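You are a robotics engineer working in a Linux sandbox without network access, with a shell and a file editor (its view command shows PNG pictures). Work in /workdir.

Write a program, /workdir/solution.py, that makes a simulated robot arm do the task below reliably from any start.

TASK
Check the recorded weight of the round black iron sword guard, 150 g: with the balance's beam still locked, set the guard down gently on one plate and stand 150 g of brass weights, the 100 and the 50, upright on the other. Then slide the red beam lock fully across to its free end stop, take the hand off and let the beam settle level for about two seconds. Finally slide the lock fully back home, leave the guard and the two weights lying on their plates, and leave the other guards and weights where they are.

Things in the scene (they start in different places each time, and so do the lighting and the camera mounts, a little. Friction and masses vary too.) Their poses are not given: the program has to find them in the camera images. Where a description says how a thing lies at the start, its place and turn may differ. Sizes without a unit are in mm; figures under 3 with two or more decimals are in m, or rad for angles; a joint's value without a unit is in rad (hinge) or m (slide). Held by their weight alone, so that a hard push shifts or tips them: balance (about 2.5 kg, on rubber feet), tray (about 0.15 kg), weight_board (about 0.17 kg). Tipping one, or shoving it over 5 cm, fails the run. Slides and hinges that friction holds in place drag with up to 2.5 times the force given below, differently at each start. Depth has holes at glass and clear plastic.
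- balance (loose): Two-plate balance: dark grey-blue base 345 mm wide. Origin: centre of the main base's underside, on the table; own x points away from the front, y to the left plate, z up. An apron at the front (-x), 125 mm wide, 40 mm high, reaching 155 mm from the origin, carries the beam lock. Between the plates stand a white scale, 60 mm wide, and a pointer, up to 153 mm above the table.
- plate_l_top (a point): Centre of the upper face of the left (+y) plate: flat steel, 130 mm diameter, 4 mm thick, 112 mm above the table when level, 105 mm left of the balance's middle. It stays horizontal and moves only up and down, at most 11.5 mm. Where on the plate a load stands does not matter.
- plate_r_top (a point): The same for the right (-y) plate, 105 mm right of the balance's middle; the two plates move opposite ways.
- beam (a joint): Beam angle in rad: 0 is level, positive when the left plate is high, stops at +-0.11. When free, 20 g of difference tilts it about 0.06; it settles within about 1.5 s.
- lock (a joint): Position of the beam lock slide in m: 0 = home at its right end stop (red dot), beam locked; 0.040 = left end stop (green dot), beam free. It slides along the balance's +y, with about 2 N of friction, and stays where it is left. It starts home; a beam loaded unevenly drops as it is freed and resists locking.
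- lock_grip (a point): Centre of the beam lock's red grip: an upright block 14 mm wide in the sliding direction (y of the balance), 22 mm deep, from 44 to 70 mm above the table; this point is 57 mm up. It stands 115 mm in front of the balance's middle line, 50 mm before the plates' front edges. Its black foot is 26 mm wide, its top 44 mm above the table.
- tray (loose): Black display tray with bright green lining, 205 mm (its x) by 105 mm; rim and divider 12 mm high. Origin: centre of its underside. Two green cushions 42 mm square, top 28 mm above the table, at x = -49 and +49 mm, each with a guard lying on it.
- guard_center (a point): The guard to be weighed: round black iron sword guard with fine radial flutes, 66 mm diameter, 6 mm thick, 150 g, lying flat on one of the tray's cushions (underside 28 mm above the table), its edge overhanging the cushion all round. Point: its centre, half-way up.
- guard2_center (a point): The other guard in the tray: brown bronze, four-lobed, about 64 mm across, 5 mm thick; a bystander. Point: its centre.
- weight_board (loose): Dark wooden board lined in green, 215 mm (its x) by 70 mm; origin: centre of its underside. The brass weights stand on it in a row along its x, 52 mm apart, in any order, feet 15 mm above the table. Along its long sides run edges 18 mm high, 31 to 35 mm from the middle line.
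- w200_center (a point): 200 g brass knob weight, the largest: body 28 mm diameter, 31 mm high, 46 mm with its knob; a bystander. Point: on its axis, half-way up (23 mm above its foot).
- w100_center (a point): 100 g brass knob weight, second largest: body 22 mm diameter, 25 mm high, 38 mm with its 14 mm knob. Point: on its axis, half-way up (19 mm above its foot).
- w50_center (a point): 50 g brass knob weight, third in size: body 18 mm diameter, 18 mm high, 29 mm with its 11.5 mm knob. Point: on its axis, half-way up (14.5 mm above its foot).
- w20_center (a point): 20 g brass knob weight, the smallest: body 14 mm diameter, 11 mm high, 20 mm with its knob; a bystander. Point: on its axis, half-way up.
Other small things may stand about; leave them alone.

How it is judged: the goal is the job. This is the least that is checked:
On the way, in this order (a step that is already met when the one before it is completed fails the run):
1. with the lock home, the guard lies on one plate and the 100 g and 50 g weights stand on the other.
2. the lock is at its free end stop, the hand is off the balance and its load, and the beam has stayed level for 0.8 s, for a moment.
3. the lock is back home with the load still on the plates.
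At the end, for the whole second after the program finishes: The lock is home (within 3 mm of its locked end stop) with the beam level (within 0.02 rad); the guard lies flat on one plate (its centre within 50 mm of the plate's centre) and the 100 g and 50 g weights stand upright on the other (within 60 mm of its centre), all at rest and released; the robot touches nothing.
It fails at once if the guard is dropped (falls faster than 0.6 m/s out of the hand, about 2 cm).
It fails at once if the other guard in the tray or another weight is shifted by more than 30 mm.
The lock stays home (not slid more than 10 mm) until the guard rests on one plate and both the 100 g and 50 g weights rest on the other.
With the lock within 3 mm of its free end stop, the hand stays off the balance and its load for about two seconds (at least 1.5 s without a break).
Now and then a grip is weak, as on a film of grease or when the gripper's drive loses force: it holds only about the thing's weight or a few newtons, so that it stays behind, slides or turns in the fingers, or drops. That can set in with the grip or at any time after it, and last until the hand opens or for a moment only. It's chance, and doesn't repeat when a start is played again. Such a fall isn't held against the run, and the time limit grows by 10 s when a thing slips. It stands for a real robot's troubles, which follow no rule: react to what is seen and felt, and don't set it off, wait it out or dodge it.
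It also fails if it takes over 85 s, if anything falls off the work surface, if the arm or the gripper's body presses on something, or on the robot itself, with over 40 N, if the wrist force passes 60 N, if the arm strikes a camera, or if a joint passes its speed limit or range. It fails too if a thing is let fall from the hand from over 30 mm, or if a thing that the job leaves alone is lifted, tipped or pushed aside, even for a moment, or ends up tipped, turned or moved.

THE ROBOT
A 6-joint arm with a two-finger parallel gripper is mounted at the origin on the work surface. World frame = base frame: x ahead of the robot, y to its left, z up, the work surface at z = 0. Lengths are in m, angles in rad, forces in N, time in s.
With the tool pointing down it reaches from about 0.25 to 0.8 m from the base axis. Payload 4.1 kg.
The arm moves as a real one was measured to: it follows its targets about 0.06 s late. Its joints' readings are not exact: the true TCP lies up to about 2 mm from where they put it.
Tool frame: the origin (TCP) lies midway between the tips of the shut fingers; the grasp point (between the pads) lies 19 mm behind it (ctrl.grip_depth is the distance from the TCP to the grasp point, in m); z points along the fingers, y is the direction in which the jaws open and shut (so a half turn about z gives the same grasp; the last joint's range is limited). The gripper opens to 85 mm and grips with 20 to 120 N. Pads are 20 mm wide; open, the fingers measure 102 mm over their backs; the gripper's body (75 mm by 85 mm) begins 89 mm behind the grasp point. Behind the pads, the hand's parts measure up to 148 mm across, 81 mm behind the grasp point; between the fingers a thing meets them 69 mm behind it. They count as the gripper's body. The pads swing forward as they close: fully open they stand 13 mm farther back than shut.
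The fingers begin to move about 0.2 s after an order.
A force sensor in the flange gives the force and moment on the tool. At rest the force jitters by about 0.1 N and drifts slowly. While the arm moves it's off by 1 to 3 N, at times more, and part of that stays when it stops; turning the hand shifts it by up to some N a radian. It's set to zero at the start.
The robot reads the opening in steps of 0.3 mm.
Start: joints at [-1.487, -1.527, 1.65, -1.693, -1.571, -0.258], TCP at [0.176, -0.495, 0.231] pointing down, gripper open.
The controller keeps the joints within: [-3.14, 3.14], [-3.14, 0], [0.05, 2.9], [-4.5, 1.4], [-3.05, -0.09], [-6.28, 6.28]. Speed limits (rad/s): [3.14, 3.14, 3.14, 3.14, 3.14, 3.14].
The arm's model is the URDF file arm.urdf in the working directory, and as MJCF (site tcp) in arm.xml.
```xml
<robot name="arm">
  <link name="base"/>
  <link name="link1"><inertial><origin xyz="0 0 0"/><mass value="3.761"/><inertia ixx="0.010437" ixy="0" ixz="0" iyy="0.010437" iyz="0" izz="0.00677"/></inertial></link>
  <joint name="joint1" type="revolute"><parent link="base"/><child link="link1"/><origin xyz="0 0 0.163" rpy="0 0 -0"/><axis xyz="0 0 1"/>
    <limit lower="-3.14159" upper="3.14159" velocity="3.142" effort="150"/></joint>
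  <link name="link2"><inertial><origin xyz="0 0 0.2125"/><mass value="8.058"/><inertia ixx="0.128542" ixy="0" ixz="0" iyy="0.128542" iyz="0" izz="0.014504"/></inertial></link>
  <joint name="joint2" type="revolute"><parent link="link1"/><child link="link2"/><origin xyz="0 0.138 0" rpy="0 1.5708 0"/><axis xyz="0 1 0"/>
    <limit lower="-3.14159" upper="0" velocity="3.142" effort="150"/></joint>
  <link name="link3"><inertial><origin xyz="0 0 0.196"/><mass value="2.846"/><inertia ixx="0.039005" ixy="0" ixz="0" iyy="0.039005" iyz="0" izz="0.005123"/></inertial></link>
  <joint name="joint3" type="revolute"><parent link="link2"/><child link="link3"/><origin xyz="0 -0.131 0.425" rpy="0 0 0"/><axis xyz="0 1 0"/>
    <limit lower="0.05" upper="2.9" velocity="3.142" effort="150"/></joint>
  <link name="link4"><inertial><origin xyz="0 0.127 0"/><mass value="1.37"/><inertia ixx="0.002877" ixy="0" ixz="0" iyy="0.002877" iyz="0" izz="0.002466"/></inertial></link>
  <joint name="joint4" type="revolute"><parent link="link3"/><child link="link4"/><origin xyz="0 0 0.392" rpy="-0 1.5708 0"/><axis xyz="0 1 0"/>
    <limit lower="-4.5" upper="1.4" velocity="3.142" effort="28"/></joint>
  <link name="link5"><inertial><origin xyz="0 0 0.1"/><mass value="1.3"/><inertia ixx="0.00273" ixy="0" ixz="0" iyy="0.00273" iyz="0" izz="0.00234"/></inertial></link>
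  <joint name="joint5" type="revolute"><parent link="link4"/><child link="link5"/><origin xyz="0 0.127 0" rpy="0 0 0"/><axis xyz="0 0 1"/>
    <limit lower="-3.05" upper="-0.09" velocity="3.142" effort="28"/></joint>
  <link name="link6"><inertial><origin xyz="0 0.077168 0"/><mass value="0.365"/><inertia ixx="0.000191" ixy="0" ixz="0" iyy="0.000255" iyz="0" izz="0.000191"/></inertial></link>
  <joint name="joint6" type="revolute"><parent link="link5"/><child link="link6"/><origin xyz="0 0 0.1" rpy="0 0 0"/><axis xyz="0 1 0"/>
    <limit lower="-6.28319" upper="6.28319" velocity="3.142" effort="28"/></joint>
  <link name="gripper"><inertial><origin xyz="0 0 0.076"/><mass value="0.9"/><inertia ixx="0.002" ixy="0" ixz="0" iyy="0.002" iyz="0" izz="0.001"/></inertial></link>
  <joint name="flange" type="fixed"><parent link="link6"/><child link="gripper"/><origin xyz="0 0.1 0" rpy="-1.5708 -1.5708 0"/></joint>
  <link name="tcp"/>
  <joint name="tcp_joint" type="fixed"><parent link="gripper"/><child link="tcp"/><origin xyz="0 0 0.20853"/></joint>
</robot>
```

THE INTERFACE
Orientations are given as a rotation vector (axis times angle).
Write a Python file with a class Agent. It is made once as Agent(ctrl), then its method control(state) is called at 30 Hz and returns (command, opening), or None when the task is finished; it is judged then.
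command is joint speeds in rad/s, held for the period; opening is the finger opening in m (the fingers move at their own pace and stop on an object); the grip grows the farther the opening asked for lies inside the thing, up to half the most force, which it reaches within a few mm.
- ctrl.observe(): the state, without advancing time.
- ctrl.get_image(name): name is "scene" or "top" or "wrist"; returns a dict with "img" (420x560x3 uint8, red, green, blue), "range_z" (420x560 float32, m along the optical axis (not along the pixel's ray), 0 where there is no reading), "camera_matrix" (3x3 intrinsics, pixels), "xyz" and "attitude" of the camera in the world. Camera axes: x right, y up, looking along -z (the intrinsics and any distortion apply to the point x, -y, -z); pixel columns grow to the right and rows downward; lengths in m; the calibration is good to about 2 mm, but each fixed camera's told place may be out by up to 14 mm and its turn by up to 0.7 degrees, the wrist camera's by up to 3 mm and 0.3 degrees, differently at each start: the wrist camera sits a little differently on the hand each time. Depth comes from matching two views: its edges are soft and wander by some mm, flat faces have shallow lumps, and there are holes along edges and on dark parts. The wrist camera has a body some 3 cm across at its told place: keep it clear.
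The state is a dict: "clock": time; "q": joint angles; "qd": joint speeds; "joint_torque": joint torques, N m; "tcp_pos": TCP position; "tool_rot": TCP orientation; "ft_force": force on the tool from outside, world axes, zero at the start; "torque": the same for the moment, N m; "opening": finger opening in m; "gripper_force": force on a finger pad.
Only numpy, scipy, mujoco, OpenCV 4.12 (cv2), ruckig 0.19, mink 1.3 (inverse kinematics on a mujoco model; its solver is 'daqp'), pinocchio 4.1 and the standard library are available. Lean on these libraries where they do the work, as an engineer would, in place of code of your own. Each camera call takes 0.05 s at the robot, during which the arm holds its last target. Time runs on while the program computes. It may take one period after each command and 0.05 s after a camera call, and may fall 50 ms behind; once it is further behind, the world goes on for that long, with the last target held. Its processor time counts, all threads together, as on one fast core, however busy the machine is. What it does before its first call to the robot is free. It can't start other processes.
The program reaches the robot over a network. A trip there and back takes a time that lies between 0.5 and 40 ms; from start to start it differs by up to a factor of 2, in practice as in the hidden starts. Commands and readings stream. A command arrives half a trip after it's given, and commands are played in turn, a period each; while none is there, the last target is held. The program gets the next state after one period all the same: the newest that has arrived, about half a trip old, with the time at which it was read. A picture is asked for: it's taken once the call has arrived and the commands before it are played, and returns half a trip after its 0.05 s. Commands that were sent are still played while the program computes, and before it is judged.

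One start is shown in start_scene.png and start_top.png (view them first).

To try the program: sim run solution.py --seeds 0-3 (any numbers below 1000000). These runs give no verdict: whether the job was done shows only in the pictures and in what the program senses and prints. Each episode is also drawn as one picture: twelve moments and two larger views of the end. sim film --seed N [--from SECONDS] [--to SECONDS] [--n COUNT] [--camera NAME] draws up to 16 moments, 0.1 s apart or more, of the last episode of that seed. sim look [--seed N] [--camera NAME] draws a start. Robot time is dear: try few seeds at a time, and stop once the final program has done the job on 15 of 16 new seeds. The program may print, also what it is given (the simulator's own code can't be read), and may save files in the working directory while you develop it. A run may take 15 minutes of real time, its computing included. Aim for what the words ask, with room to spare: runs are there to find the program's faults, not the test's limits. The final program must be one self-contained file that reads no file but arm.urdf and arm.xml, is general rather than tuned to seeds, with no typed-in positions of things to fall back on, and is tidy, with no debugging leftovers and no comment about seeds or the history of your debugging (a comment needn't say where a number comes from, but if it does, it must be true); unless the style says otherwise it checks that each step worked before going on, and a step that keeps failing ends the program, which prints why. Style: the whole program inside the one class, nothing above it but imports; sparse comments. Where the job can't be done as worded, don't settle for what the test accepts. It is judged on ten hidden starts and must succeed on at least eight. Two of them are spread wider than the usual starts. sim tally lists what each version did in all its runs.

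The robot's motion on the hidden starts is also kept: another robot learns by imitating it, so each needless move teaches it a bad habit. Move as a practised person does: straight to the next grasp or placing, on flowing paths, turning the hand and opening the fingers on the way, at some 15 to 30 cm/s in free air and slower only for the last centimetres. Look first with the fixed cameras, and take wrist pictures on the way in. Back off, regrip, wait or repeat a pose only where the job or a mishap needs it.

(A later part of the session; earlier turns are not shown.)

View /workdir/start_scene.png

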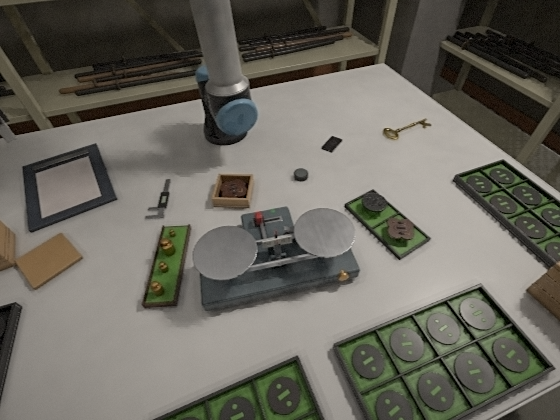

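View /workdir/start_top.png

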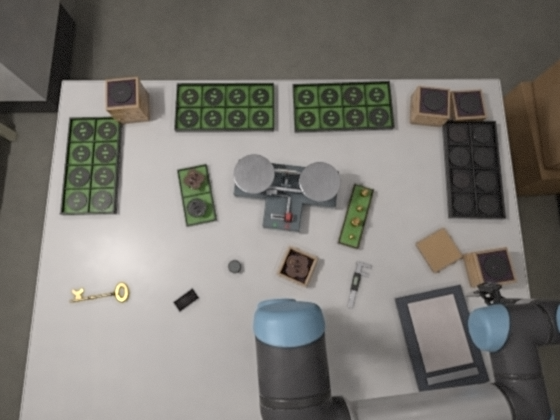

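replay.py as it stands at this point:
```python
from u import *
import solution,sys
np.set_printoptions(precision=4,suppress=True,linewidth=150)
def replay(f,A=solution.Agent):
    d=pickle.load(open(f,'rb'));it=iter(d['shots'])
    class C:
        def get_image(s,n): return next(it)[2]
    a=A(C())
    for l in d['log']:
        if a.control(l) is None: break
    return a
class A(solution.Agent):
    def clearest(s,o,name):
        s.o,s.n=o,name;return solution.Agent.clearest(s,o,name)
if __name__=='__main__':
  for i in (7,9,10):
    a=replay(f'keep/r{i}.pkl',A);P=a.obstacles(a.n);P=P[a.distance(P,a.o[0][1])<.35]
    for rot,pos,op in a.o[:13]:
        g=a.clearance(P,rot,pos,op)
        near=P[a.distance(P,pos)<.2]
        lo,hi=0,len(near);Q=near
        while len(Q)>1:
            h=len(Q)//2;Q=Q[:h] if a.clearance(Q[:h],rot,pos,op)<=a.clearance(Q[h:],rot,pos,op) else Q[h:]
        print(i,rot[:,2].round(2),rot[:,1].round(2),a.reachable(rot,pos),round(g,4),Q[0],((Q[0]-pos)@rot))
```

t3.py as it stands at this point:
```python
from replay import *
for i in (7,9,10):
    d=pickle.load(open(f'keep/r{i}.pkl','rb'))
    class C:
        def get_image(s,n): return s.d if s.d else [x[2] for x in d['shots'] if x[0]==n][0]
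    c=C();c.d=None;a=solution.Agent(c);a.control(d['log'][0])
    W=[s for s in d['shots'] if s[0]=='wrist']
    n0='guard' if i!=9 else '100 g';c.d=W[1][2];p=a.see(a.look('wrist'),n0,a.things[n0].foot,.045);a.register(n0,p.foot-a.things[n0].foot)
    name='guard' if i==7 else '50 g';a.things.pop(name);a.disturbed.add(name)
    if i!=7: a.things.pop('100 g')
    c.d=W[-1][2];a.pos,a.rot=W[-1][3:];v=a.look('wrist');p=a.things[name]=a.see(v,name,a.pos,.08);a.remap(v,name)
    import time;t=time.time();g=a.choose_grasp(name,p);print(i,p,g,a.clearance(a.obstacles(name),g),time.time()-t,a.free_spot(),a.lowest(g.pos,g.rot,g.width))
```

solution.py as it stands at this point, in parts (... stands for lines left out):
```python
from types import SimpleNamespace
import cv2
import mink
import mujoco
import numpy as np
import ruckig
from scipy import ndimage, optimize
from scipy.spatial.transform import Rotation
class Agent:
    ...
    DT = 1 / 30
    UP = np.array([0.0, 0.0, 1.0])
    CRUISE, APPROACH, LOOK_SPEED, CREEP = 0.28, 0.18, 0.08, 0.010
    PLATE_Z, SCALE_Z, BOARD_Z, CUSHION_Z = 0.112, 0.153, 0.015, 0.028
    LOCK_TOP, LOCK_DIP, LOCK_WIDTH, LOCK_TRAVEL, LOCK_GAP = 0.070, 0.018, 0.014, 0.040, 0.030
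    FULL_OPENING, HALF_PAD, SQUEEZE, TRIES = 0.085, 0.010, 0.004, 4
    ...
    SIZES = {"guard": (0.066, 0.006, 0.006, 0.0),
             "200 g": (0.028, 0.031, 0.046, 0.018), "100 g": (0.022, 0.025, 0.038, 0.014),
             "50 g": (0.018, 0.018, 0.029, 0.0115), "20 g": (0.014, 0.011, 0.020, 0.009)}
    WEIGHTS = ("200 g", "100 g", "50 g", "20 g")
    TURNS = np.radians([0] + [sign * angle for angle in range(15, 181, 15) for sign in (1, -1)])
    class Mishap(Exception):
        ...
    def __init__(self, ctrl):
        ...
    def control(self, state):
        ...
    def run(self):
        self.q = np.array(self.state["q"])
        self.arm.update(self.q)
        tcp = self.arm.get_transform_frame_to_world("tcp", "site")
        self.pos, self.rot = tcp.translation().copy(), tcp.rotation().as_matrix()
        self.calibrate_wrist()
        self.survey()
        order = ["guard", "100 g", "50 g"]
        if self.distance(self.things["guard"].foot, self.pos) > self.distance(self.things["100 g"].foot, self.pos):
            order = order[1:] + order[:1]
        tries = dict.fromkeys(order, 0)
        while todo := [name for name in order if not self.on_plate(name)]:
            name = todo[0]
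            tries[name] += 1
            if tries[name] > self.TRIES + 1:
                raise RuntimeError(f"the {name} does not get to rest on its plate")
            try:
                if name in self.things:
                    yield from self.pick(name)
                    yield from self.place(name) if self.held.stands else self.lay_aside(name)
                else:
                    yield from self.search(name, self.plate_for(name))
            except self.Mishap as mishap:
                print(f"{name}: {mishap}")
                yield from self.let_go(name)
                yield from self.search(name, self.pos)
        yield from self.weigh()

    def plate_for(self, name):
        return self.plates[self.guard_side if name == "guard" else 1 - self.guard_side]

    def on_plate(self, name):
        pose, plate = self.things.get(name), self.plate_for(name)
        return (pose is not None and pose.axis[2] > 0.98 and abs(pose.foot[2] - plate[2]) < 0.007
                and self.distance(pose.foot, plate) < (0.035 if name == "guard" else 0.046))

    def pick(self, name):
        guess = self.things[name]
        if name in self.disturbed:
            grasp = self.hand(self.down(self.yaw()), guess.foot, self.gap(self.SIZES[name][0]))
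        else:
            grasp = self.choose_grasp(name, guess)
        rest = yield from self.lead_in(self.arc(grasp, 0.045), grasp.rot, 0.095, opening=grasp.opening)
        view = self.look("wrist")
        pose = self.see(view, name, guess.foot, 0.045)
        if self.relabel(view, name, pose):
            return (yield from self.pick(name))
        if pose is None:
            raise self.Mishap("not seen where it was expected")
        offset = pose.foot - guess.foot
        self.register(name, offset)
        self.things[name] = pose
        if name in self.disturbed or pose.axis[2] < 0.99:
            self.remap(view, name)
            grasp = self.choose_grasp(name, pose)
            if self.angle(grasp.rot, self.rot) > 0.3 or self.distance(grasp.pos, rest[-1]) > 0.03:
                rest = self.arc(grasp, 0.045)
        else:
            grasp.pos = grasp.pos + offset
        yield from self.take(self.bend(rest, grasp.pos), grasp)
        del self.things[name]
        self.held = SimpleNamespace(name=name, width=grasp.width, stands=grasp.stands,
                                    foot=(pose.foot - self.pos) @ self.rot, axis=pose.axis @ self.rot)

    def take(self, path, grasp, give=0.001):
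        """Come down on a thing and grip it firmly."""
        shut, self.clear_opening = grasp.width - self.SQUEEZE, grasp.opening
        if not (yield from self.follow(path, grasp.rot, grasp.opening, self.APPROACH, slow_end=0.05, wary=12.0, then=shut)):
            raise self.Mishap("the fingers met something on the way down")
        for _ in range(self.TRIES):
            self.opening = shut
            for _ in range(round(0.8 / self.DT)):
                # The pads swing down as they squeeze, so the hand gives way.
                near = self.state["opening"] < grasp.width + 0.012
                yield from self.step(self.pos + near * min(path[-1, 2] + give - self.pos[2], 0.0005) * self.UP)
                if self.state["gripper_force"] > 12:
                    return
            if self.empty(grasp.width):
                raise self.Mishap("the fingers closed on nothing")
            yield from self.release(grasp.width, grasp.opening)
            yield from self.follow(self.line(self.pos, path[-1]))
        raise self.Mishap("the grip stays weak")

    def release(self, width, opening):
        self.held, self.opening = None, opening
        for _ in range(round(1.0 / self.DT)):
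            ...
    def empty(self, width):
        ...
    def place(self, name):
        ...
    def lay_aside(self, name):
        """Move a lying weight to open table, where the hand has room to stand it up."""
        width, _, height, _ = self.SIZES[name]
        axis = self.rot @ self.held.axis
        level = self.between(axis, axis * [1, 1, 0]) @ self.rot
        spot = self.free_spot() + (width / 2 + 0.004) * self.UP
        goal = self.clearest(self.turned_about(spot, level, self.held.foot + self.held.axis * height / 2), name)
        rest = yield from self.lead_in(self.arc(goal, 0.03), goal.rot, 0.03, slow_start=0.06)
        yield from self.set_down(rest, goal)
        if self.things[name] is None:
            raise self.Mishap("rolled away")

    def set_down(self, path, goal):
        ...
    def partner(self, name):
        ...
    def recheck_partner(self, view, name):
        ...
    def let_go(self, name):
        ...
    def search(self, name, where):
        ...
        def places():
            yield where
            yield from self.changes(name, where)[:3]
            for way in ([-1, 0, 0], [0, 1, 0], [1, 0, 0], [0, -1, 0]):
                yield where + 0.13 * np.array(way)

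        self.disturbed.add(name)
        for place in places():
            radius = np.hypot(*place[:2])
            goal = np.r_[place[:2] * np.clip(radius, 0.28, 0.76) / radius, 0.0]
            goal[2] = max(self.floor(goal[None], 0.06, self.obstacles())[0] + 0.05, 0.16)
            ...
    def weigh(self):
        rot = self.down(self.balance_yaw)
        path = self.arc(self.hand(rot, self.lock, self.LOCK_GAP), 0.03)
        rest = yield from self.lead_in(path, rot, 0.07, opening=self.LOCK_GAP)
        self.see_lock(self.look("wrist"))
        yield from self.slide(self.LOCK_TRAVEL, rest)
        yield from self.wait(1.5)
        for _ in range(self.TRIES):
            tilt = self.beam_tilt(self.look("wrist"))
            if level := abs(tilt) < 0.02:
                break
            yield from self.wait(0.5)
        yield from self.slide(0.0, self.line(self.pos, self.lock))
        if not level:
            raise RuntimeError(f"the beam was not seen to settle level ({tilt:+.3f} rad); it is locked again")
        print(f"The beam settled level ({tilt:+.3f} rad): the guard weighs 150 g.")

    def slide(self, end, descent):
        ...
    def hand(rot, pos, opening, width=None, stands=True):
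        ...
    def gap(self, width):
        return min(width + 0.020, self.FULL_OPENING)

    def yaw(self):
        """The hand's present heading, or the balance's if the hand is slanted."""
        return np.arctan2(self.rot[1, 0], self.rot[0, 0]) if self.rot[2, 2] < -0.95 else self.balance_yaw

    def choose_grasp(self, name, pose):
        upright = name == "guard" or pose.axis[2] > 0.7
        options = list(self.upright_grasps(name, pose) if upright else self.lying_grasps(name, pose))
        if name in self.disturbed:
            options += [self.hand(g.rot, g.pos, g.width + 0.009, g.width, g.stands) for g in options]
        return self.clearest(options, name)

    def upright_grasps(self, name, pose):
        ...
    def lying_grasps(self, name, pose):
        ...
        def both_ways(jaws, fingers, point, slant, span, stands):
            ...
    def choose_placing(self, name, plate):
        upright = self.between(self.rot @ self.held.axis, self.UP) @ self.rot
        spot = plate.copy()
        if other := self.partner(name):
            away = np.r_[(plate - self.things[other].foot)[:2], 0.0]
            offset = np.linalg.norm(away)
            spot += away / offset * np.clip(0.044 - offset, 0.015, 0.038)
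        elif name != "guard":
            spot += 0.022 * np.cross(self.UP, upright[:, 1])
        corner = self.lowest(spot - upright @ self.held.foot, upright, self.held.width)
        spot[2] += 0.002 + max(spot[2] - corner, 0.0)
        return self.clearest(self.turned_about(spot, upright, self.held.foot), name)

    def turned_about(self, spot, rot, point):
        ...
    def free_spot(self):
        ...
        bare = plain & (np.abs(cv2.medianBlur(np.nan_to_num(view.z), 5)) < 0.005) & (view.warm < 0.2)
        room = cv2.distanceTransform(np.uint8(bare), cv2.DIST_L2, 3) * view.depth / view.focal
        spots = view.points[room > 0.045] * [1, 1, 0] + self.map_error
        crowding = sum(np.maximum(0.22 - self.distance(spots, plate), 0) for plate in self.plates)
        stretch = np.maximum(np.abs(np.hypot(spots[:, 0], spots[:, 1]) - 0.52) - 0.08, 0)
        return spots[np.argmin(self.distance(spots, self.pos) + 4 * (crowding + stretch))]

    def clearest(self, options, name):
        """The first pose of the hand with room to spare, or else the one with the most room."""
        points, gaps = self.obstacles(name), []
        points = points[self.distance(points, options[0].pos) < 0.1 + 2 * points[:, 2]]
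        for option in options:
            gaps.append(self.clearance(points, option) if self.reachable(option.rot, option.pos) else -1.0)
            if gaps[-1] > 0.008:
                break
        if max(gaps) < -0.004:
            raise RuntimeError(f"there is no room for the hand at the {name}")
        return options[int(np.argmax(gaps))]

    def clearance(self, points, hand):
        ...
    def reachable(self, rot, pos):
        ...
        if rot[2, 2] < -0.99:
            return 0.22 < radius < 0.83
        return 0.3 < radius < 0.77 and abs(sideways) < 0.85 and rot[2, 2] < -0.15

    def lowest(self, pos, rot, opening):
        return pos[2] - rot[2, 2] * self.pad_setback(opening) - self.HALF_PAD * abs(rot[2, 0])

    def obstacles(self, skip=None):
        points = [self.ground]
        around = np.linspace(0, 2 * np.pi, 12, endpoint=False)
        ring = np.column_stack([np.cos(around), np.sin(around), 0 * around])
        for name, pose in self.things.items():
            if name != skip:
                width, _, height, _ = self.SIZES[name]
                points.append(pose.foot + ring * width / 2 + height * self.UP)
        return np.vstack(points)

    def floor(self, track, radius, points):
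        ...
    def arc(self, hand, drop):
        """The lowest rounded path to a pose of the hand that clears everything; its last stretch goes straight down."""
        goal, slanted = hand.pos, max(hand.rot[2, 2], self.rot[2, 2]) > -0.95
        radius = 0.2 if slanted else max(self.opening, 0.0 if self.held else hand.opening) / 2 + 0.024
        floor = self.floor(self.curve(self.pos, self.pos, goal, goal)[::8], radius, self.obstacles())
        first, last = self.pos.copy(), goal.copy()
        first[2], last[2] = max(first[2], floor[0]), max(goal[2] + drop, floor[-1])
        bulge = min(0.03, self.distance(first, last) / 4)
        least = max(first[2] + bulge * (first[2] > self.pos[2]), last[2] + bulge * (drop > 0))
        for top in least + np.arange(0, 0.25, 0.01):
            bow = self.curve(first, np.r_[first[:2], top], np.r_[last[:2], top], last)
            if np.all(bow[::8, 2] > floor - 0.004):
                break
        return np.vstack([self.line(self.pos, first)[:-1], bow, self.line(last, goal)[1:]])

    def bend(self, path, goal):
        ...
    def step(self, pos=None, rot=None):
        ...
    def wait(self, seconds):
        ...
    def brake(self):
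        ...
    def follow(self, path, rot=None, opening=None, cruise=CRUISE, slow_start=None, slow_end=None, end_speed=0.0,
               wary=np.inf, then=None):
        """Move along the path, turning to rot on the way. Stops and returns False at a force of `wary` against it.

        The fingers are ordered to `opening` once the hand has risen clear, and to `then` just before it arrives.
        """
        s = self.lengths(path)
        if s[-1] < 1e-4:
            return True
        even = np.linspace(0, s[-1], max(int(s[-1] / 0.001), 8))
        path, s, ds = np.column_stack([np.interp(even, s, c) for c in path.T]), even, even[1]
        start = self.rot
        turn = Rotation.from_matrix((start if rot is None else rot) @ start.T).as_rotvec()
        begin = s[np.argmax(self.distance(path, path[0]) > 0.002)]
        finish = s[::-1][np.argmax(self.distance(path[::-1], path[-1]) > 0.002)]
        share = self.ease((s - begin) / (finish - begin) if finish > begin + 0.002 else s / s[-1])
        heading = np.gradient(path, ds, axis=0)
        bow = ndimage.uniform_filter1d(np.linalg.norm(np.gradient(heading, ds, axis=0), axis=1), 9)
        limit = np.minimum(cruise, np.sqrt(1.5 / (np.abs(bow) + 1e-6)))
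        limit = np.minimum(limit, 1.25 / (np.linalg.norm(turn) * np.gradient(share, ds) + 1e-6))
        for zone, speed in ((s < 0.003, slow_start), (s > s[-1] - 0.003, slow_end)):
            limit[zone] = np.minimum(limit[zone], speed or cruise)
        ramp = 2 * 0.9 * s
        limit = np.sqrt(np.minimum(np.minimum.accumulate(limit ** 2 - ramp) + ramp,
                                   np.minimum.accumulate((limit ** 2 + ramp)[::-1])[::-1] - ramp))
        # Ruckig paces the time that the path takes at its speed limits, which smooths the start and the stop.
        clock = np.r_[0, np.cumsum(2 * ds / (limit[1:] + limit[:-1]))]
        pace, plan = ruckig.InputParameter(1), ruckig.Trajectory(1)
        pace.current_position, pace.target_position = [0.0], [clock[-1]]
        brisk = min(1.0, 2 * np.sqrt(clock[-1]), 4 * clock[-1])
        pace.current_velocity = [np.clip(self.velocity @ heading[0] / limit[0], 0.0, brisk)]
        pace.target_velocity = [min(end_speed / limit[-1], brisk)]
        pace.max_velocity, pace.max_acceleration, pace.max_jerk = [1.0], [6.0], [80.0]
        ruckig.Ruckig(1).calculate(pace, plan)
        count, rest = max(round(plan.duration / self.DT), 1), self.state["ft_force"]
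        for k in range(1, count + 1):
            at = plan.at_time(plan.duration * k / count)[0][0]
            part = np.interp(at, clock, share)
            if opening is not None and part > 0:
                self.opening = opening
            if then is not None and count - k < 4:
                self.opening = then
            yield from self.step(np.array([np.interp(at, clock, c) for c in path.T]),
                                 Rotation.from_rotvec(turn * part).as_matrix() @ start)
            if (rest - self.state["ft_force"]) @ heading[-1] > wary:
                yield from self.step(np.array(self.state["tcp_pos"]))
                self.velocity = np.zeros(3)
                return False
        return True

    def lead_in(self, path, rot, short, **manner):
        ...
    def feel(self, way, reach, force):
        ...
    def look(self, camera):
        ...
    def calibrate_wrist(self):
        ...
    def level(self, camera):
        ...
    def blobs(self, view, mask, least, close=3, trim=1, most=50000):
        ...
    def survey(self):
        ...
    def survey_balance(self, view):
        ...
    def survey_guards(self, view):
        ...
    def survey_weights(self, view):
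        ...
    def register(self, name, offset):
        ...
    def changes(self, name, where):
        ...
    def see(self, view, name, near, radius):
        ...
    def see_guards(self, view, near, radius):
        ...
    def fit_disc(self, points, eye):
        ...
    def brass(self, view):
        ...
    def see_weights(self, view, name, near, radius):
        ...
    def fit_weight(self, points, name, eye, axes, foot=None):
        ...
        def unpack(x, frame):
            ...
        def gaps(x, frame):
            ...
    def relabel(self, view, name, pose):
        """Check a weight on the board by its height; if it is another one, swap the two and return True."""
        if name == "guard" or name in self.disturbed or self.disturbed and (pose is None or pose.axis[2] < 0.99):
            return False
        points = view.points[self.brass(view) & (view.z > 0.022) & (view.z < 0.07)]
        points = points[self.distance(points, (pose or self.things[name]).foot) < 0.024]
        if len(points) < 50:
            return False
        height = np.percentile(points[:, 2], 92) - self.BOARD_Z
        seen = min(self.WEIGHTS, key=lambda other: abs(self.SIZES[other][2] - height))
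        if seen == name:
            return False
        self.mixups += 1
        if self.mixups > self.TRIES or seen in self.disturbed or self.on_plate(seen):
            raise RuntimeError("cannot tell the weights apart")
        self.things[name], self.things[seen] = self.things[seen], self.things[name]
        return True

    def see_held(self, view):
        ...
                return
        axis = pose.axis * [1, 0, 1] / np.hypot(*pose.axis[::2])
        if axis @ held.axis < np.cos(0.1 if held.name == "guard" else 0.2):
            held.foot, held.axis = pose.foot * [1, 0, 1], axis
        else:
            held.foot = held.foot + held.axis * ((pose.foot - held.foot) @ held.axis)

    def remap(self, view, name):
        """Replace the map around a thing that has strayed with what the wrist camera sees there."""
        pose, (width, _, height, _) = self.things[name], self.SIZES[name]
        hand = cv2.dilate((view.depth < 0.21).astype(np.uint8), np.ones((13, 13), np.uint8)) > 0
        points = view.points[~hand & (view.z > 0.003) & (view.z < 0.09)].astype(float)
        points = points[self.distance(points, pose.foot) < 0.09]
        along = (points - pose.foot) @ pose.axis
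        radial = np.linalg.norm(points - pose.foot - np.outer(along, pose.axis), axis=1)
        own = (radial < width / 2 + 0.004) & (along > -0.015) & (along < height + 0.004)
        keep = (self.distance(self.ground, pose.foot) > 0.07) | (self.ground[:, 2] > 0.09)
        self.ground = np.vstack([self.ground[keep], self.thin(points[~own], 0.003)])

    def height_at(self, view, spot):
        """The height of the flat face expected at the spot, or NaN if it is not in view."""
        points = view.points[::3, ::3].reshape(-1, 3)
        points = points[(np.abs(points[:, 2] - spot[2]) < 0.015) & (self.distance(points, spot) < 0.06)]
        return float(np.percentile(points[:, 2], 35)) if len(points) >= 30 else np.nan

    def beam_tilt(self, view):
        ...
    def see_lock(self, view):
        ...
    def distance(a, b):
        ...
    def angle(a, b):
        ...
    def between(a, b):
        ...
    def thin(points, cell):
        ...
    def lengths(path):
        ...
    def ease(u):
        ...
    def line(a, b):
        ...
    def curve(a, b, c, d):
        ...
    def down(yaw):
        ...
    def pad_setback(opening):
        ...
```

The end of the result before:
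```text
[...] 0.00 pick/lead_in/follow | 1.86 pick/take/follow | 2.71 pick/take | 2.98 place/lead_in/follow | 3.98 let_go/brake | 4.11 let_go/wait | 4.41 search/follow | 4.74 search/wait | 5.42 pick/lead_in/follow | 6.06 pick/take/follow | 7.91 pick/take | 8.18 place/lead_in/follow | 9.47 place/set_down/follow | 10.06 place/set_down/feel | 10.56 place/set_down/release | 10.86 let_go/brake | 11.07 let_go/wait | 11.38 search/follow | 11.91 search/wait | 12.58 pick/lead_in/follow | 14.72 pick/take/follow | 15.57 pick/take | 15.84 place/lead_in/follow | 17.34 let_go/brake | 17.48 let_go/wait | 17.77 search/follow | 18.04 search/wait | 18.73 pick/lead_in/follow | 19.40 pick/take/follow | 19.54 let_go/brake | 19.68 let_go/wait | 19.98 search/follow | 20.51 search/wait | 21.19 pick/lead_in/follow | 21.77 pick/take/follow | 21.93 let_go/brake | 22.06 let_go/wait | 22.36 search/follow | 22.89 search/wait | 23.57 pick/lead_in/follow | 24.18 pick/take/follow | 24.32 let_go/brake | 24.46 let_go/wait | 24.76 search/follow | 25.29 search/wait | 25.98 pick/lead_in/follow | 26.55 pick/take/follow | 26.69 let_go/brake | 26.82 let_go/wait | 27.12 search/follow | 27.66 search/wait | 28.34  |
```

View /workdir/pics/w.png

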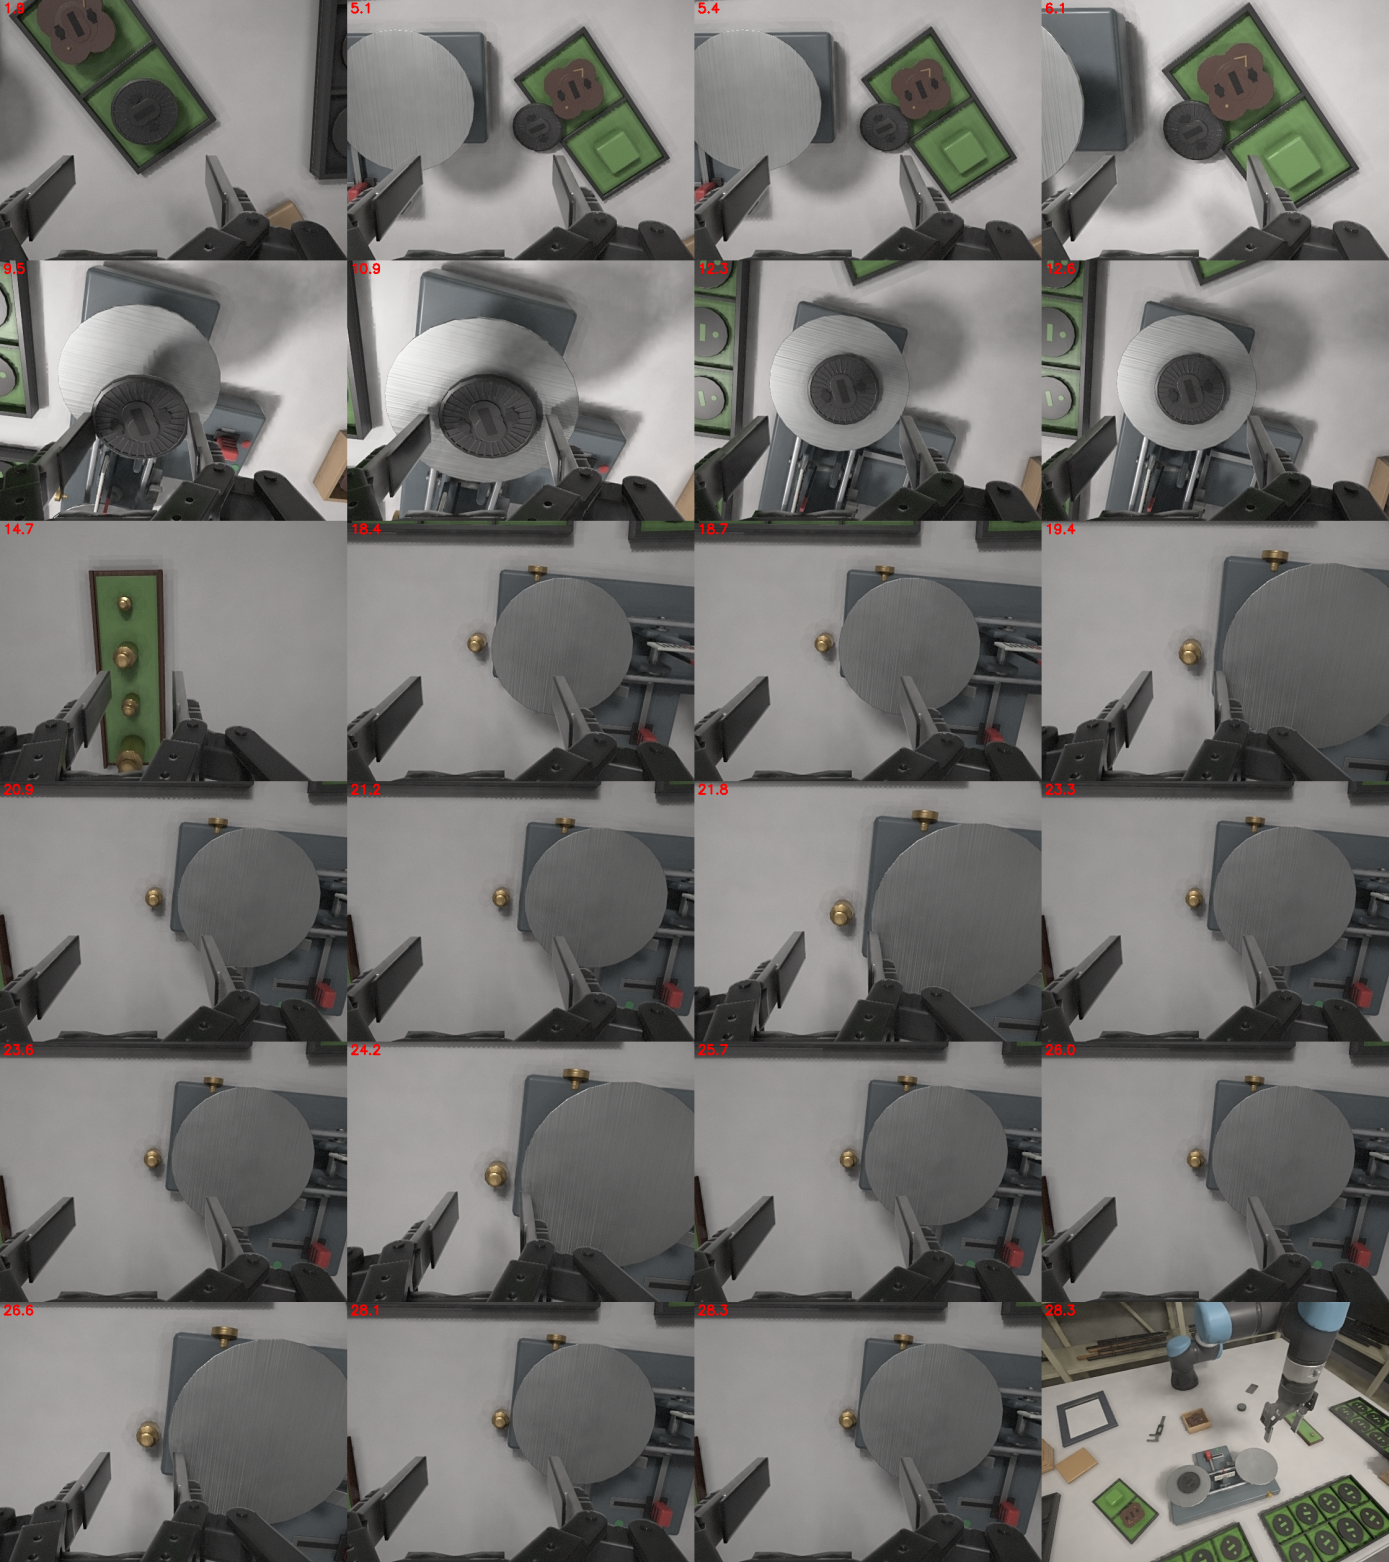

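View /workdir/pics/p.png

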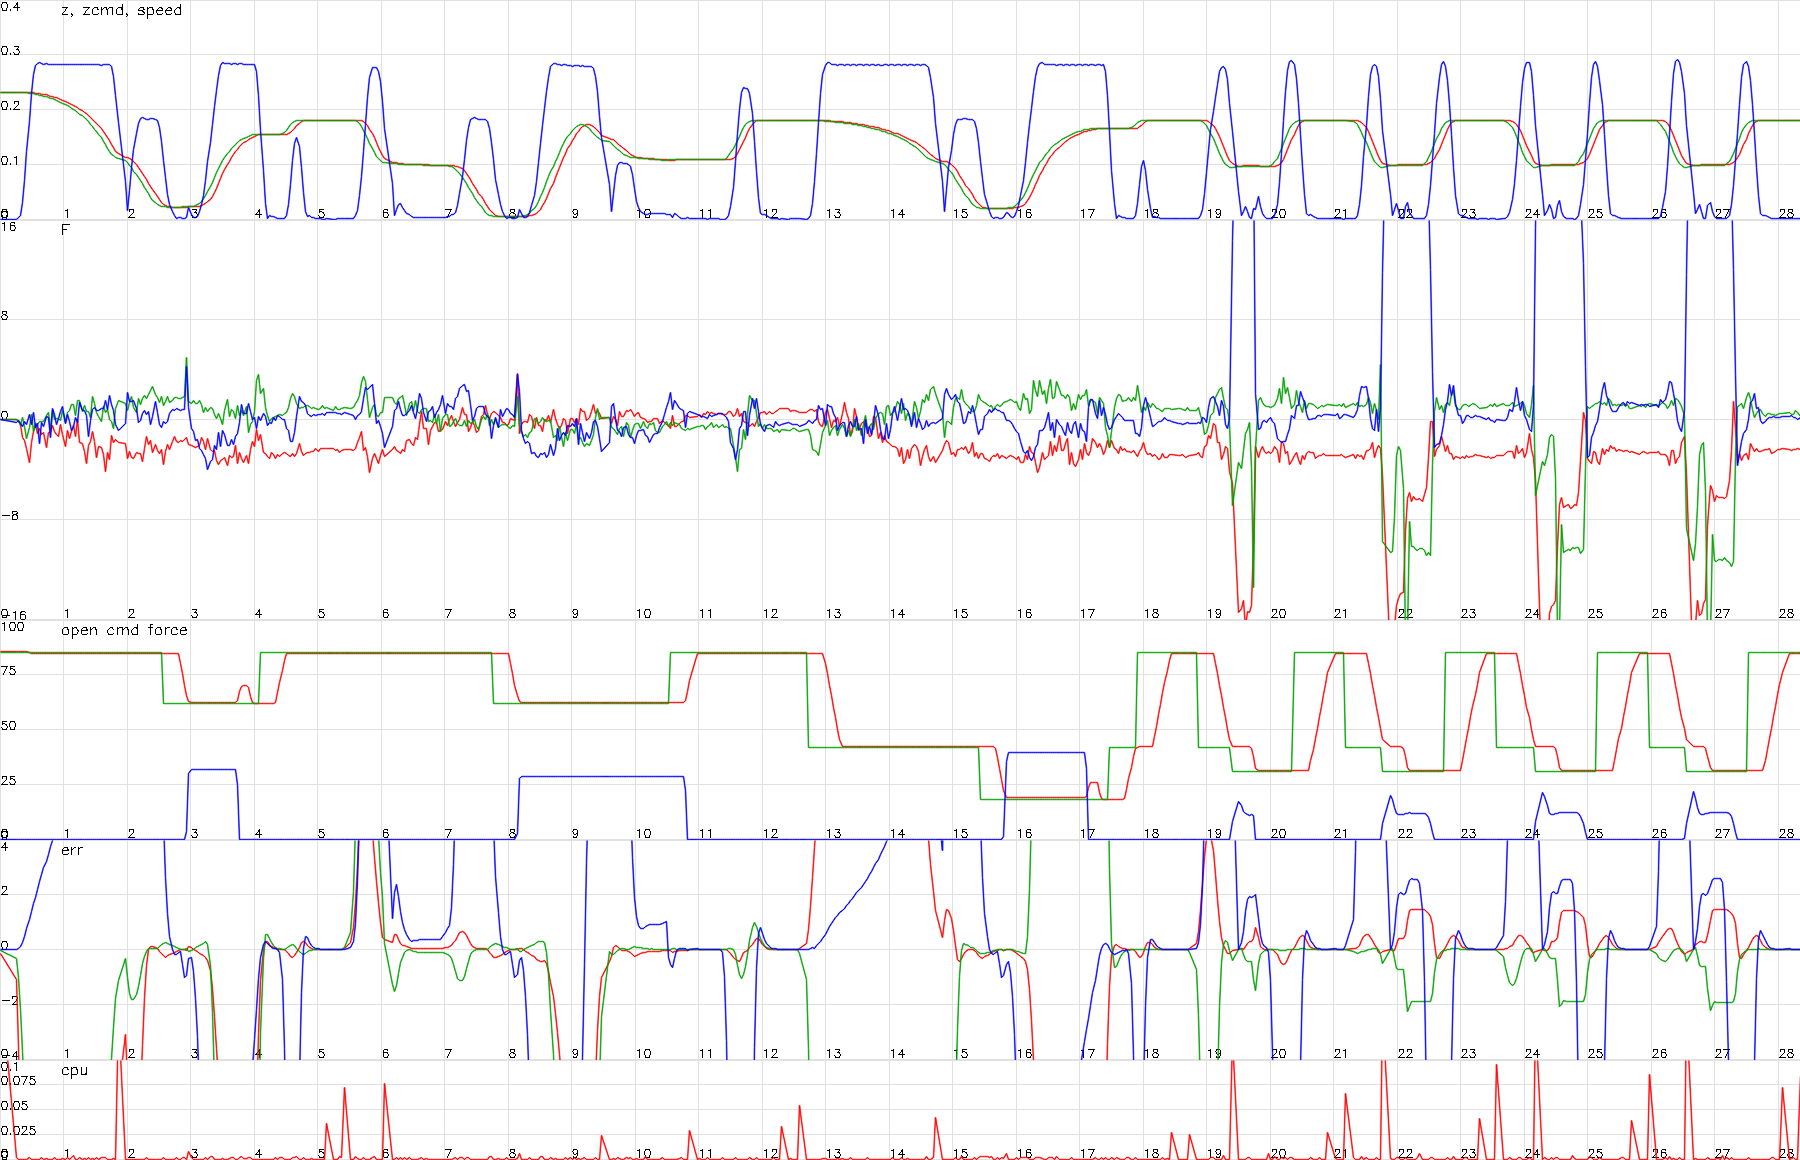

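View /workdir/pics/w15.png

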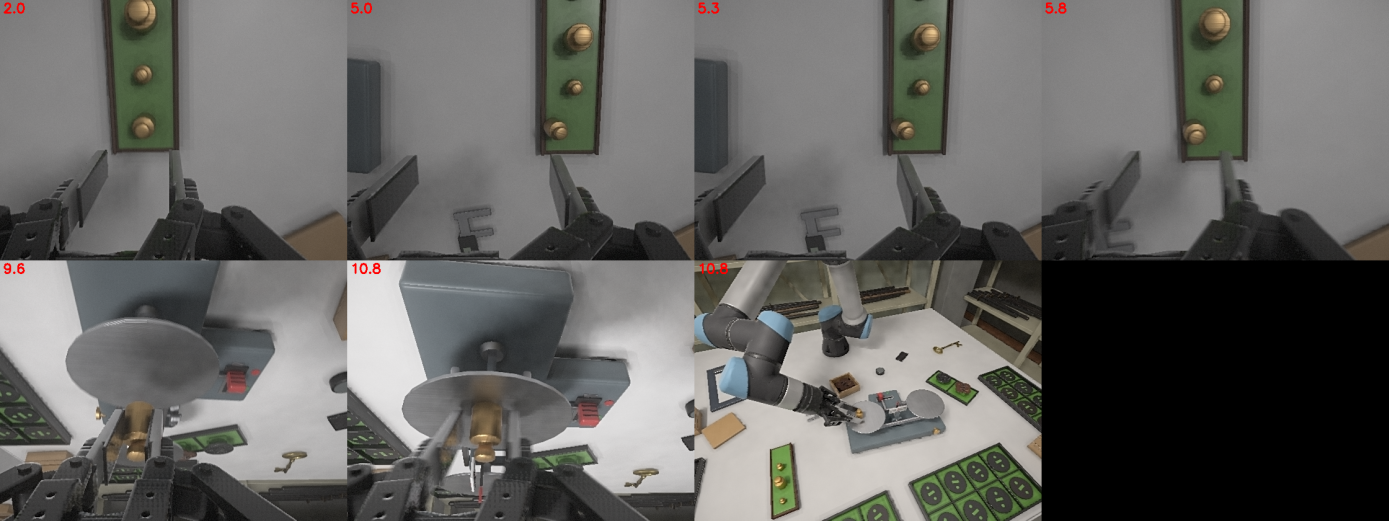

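```bash
cd /workdir; cat > e8.py <<'E'
exec(open('ed.py').read())
between("    def pick(self, name):","        for _ in range(self.TRIES):\n            self.opening = shut",'''    def pick(self, name):
        """Take a thing from where it started, correcting the aim by a wrist picture on the way in."""
        guess = self.things[name]
        grasp = self.choose_grasp(name, guess, self.ground)
        rest = yield from self.lead_in(self.arc(grasp, 0.045), grasp.rot, 0.095, opening=grasp.opening)
        view = self.look("wrist")
        pose = self.see(view, name, guess.foot, 0.045)
        if self.relabel(view, name, pose):
            return (yield from self.pick(name))
        if pose is None or pose.axis[2] < 0.99:
            raise self.Mishap("not seen as it was expected")
        offset = pose.foot - guess.foot
        self.register(name, offset)
        yield from self.take(self.bend(rest, grasp.pos + offset), grasp)
        self.hold(name, pose, grasp)

    def retrieve(self, name):
        """Take a thing that has strayed, after a close look at it and at what stands around it."""
        foot = self.things[name].foot
        above = np.r_[foot[:2], max(foot[2] + 0.10, self.floor(foot[None], 0.08, self.obstacles(self.ground))[0])]
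        lookout = self.hand(self.down(self.yaw()), above, self.FULL_OPENING)
        yield from self.follow(self.arc(lookout, 0.0), lookout.rot)
        view = self.look("wrist")
        pose = self.see(view, name, foot, 0.045)
        if pose is None:
            raise self.Mishap("not seen as it was expected")
        self.things[name] = pose
        grasp = self.choose_grasp(name, pose, self.close_map(view, pose))
        rest = yield from self.lead_in(self.arc(grasp, 0.08), grasp.rot, 0.08, opening=grasp.opening)
        yield from self.take(rest, grasp, cruise=self.LOOK_SPEED)
        self.hold(name, pose, grasp)

    def hold(self, name, pose, grasp):
        del self.things[name]
        self.held = SimpleNamespace(name=name, width=grasp.width, stands=grasp.stands,
                                    foot=(pose.foot - self.pos) @ self.rot, axis=pose.axis @ self.rot)

    def take(self, path, grasp, give=0.001, cruise=APPROACH):
        """Come down on a thing and grip it firmly."""
        shut, self.clear_opening = grasp.width - self.SQUEEZE, grasp.opening
        if not (yield from self.follow(path, grasp.rot, grasp.opening, cruise, slow_end=0.05, wary=10.0, then=shut)):
            self.opening = grasp.opening
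            yield from self.follow(self.line(self.pos, self.pos + 0.01 * self.UP))
            raise self.Mishap("the fingers met something on the way down")
''')
rep("                    yield from self.pick(name)\n                    yield from self.place","                    yield from self.retrieve(name) if name in self.disturbed else self.pick(name)\n                    yield from self.place")
rep("self.floor(goal[None], 0.06, self.obstacles())","self.floor(goal[None], 0.06, self.obstacles(self.ground))")
rep("radius, self.obstacles())","radius, self.obstacles(self.ground))")
rep("def obstacles(self, skip=None):\n        points = [self.ground]","def obstacles(self, ground, skip=None):\n        points = [ground]")
rep("def choose_grasp(self, name, pose):","def choose_grasp(self, name, pose, ground):")
rep("return self.clearest(options, name)","return self.clearest(options, name, ground)")
rep("self.held.axis * height / 2), name)","self.held.axis * height / 2), name, self.ground)")
rep("upright, self.held.foot), name)","upright, self.held.foot), name, self.ground)")
rep("def clearest(self, options, name):","def clearest(self, options, name, ground):")
rep("self.obstacles(name), []","self.obstacles(ground, name), []")
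rep("max(self.opening, 0.0 if self.held else hand.opening) / 2","max(self.state[\"opening\"], self.opening, hand.opening * (not self.held)) / 2")
rep('''        goal = self.clearest(self.turned_about(spot, level, self.held.foot + self.held.axis * height / 2), name, self.ground)
''','''        middle = self.held.foot + self.held.axis * height / 2
        goal = self.clearest(self.turned_about(spot, level, middle), name, self.ground)
''')
rep('''if name == "guard" or name in self.disturbed or self.disturbed and''','''if name == "guard" or self.disturbed and''')
rep('''        share = self.ease((s - begin) / (finish - begin) if finish > begin + 0.002 else s / s[-1])
''','''        if finish < begin + 0.002 or finish - begin == s[-1]:
            begin, finish = (0.0, min(0.02, s[-1])) if path[0, 2] > path[-1, 2] else (max(s[-1] - 0.02, 0.0), s[-1])
        share = self.ease((s - begin) / (finish - begin))
''')
between("    def remap(","    def height_at(",'''    def close_map(self, view, pose):
        """The map, with the surroundings of the pose replaced by what the wrist camera sees there."""
        hand = cv2.dilate(np.uint8(view.z > self.pos[2] - 0.008), np.ones((13, 13), np.uint8)) > 0
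        filled = cv2.medianBlur(np.nan_to_num(view.depth), 3)
        smooth = cv2.morphologyEx(filled, cv2.MORPH_GRADIENT, np.ones((3, 3), np.uint8)) < 0.004
        points = view.points[~hand & smooth & (view.z > 0.003)].astype(float)
        points = self.thin(points[self.distance(points, pose.foot) < 0.11], 0.003)
        for name, thing in self.things.items():
            width, _, height, _ = self.SIZES[name]
            along = (points - thing.foot) @ thing.axis
            radial = np.linalg.norm(points - thing.foot - np.outer(along, thing.axis), axis=1)
            points = points[(radial > width / 2 + 0.004) | (np.abs(along - height / 2) > height / 2 + 0.004)]
        keep = (self.distance(self.ground, pose.foot) > 0.05) | (self.ground[:, 2] > 0.09)
        return np.vstack([self.ground[keep], points])

''')
open('solution.py','w').write(s)
E
python e8.py; awk 'length>126' solution.py; cat > t3.py <<'E'
from replay import *
import time
for i,name,t in ((7,'guard',6.1),(7,'100 g',18.7),(15,'100 g',5.8),(14,'100 g',5.9),(14,'50 g',26.3),(14,'50 g',25.1),(14,'guard',53.9),(10,'50 g',21.4),(9,'50 g',12.4)):
    d=pickle.load(open(f'keep/r{i}.pkl','rb'))
    class C:
        def get_image(s,n): return s.d if s.d else [x[2] for x in d['shots'] if x[0]==n][0]
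    c=C();c.d=None;a=solution.Agent(c);a.control(d['log'][0])
    W=[s for s in d['shots'] if s[0]=='wrist']
    n0='guard' if i in(7,10) else '100 g';c.d=W[1][2];p=a.see(a.look('wrist'),n0,a.things[n0].foot,.045);a.register(n0,p.foot-a.things[n0].foot)
    a.things.pop(name);a.disturbed.add(name)
    if name=='50 g': a.things.pop('100 g')
    w=min(W,key=lambda s:abs(s[1]-t));c.d=w[2];a.pos,a.rot=w[3:];v=a.look('wrist');p=a.things[name]=a.see(v,name,a.pos,.2)
    t0=time.time();G=a.close_map(v,p)
    try: g=a.choose_grasp(name,p,G);print(i,name,p.foot,p.axis,'z',g.rot[:,2].round(2),'y',g.rot[:,1].round(2),g.opening,g.width,g.stands,round(a.clearance(a.obstacles(G,name),g),4),round(time.time()-t0,2))
    except RuntimeError as e: print(i,e)
E
python t3.py
```

```text
7 guard [ 0.5941 -0.2909  0.0092] [-0.1382  0.2341  0.9623] z [ 0.09  0.02 -1.  ] y [-0.98 -0.2  -0.09] 0.085 0.066 True 0.0151 0.04
7 100 g [ 0.6486  0.1367 -0.0006] [0. 0. 1.] z [ 0.14 -0.22 -0.97] y [-0.85 -0.52  0.  ] 0.041999999999999996 0.022 True 0.0136 0.03
15 100 g [ 0.5491 -0.3063  0.0168] [0. 0. 1.] z [ 0.  0. -1.] y [-0.02 -1.    0.  ] 0.041999999999999996 0.022 True 0.029 0.02
14 100 g [ 0.5608 -0.2783  0.0111] [ 0.9808  0.1928 -0.0283] z [ 0.  0. -1.] y [ 0.19 -0.98 -0.  ] 0.041999999999999996 0.022 False 0.0133 0.03
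14 50 g [ 0.5798 -0.1742  0.0087] [ 0.0977 -0.9949 -0.0237] z [ 0.26  0.05 -0.97] y [ 0.1  -0.99 -0.02] 0.038 0.029 False -0.0003 0.14
14 50 g [ 0.6505 -0.1996  0.1192] [0. 0. 1.] z [ 0.  0. -1.] y [ 0.1  -0.99  0.  ] 0.038 0.018 True 0.0515 0.02
14 guard [0.631  0.2204 0.0105] [ 0.0997 -0.2941  0.9505] z [-0.1   0.29 -0.95] y [ 0.76 -0.59 -0.26] 0.085 0.066 True 0.0085 0.03
10 50 g [0.5733 0.2628 0.007 ] [ 0.862  -0.5069  0.0022] z [-0.25 -0.43 -0.87] y [ 0.86 -0.51  0.  ] 0.038 0.029 False -0.0022 0.09
9 50 g [ 0.5386 -0.196   0.0095] [0.3989 0.9169 0.0117] z [ 0. -0. -1.] y [ 0.92 -0.4  -0.  ] 0.038 0.018 False 0.0334 0.03
```

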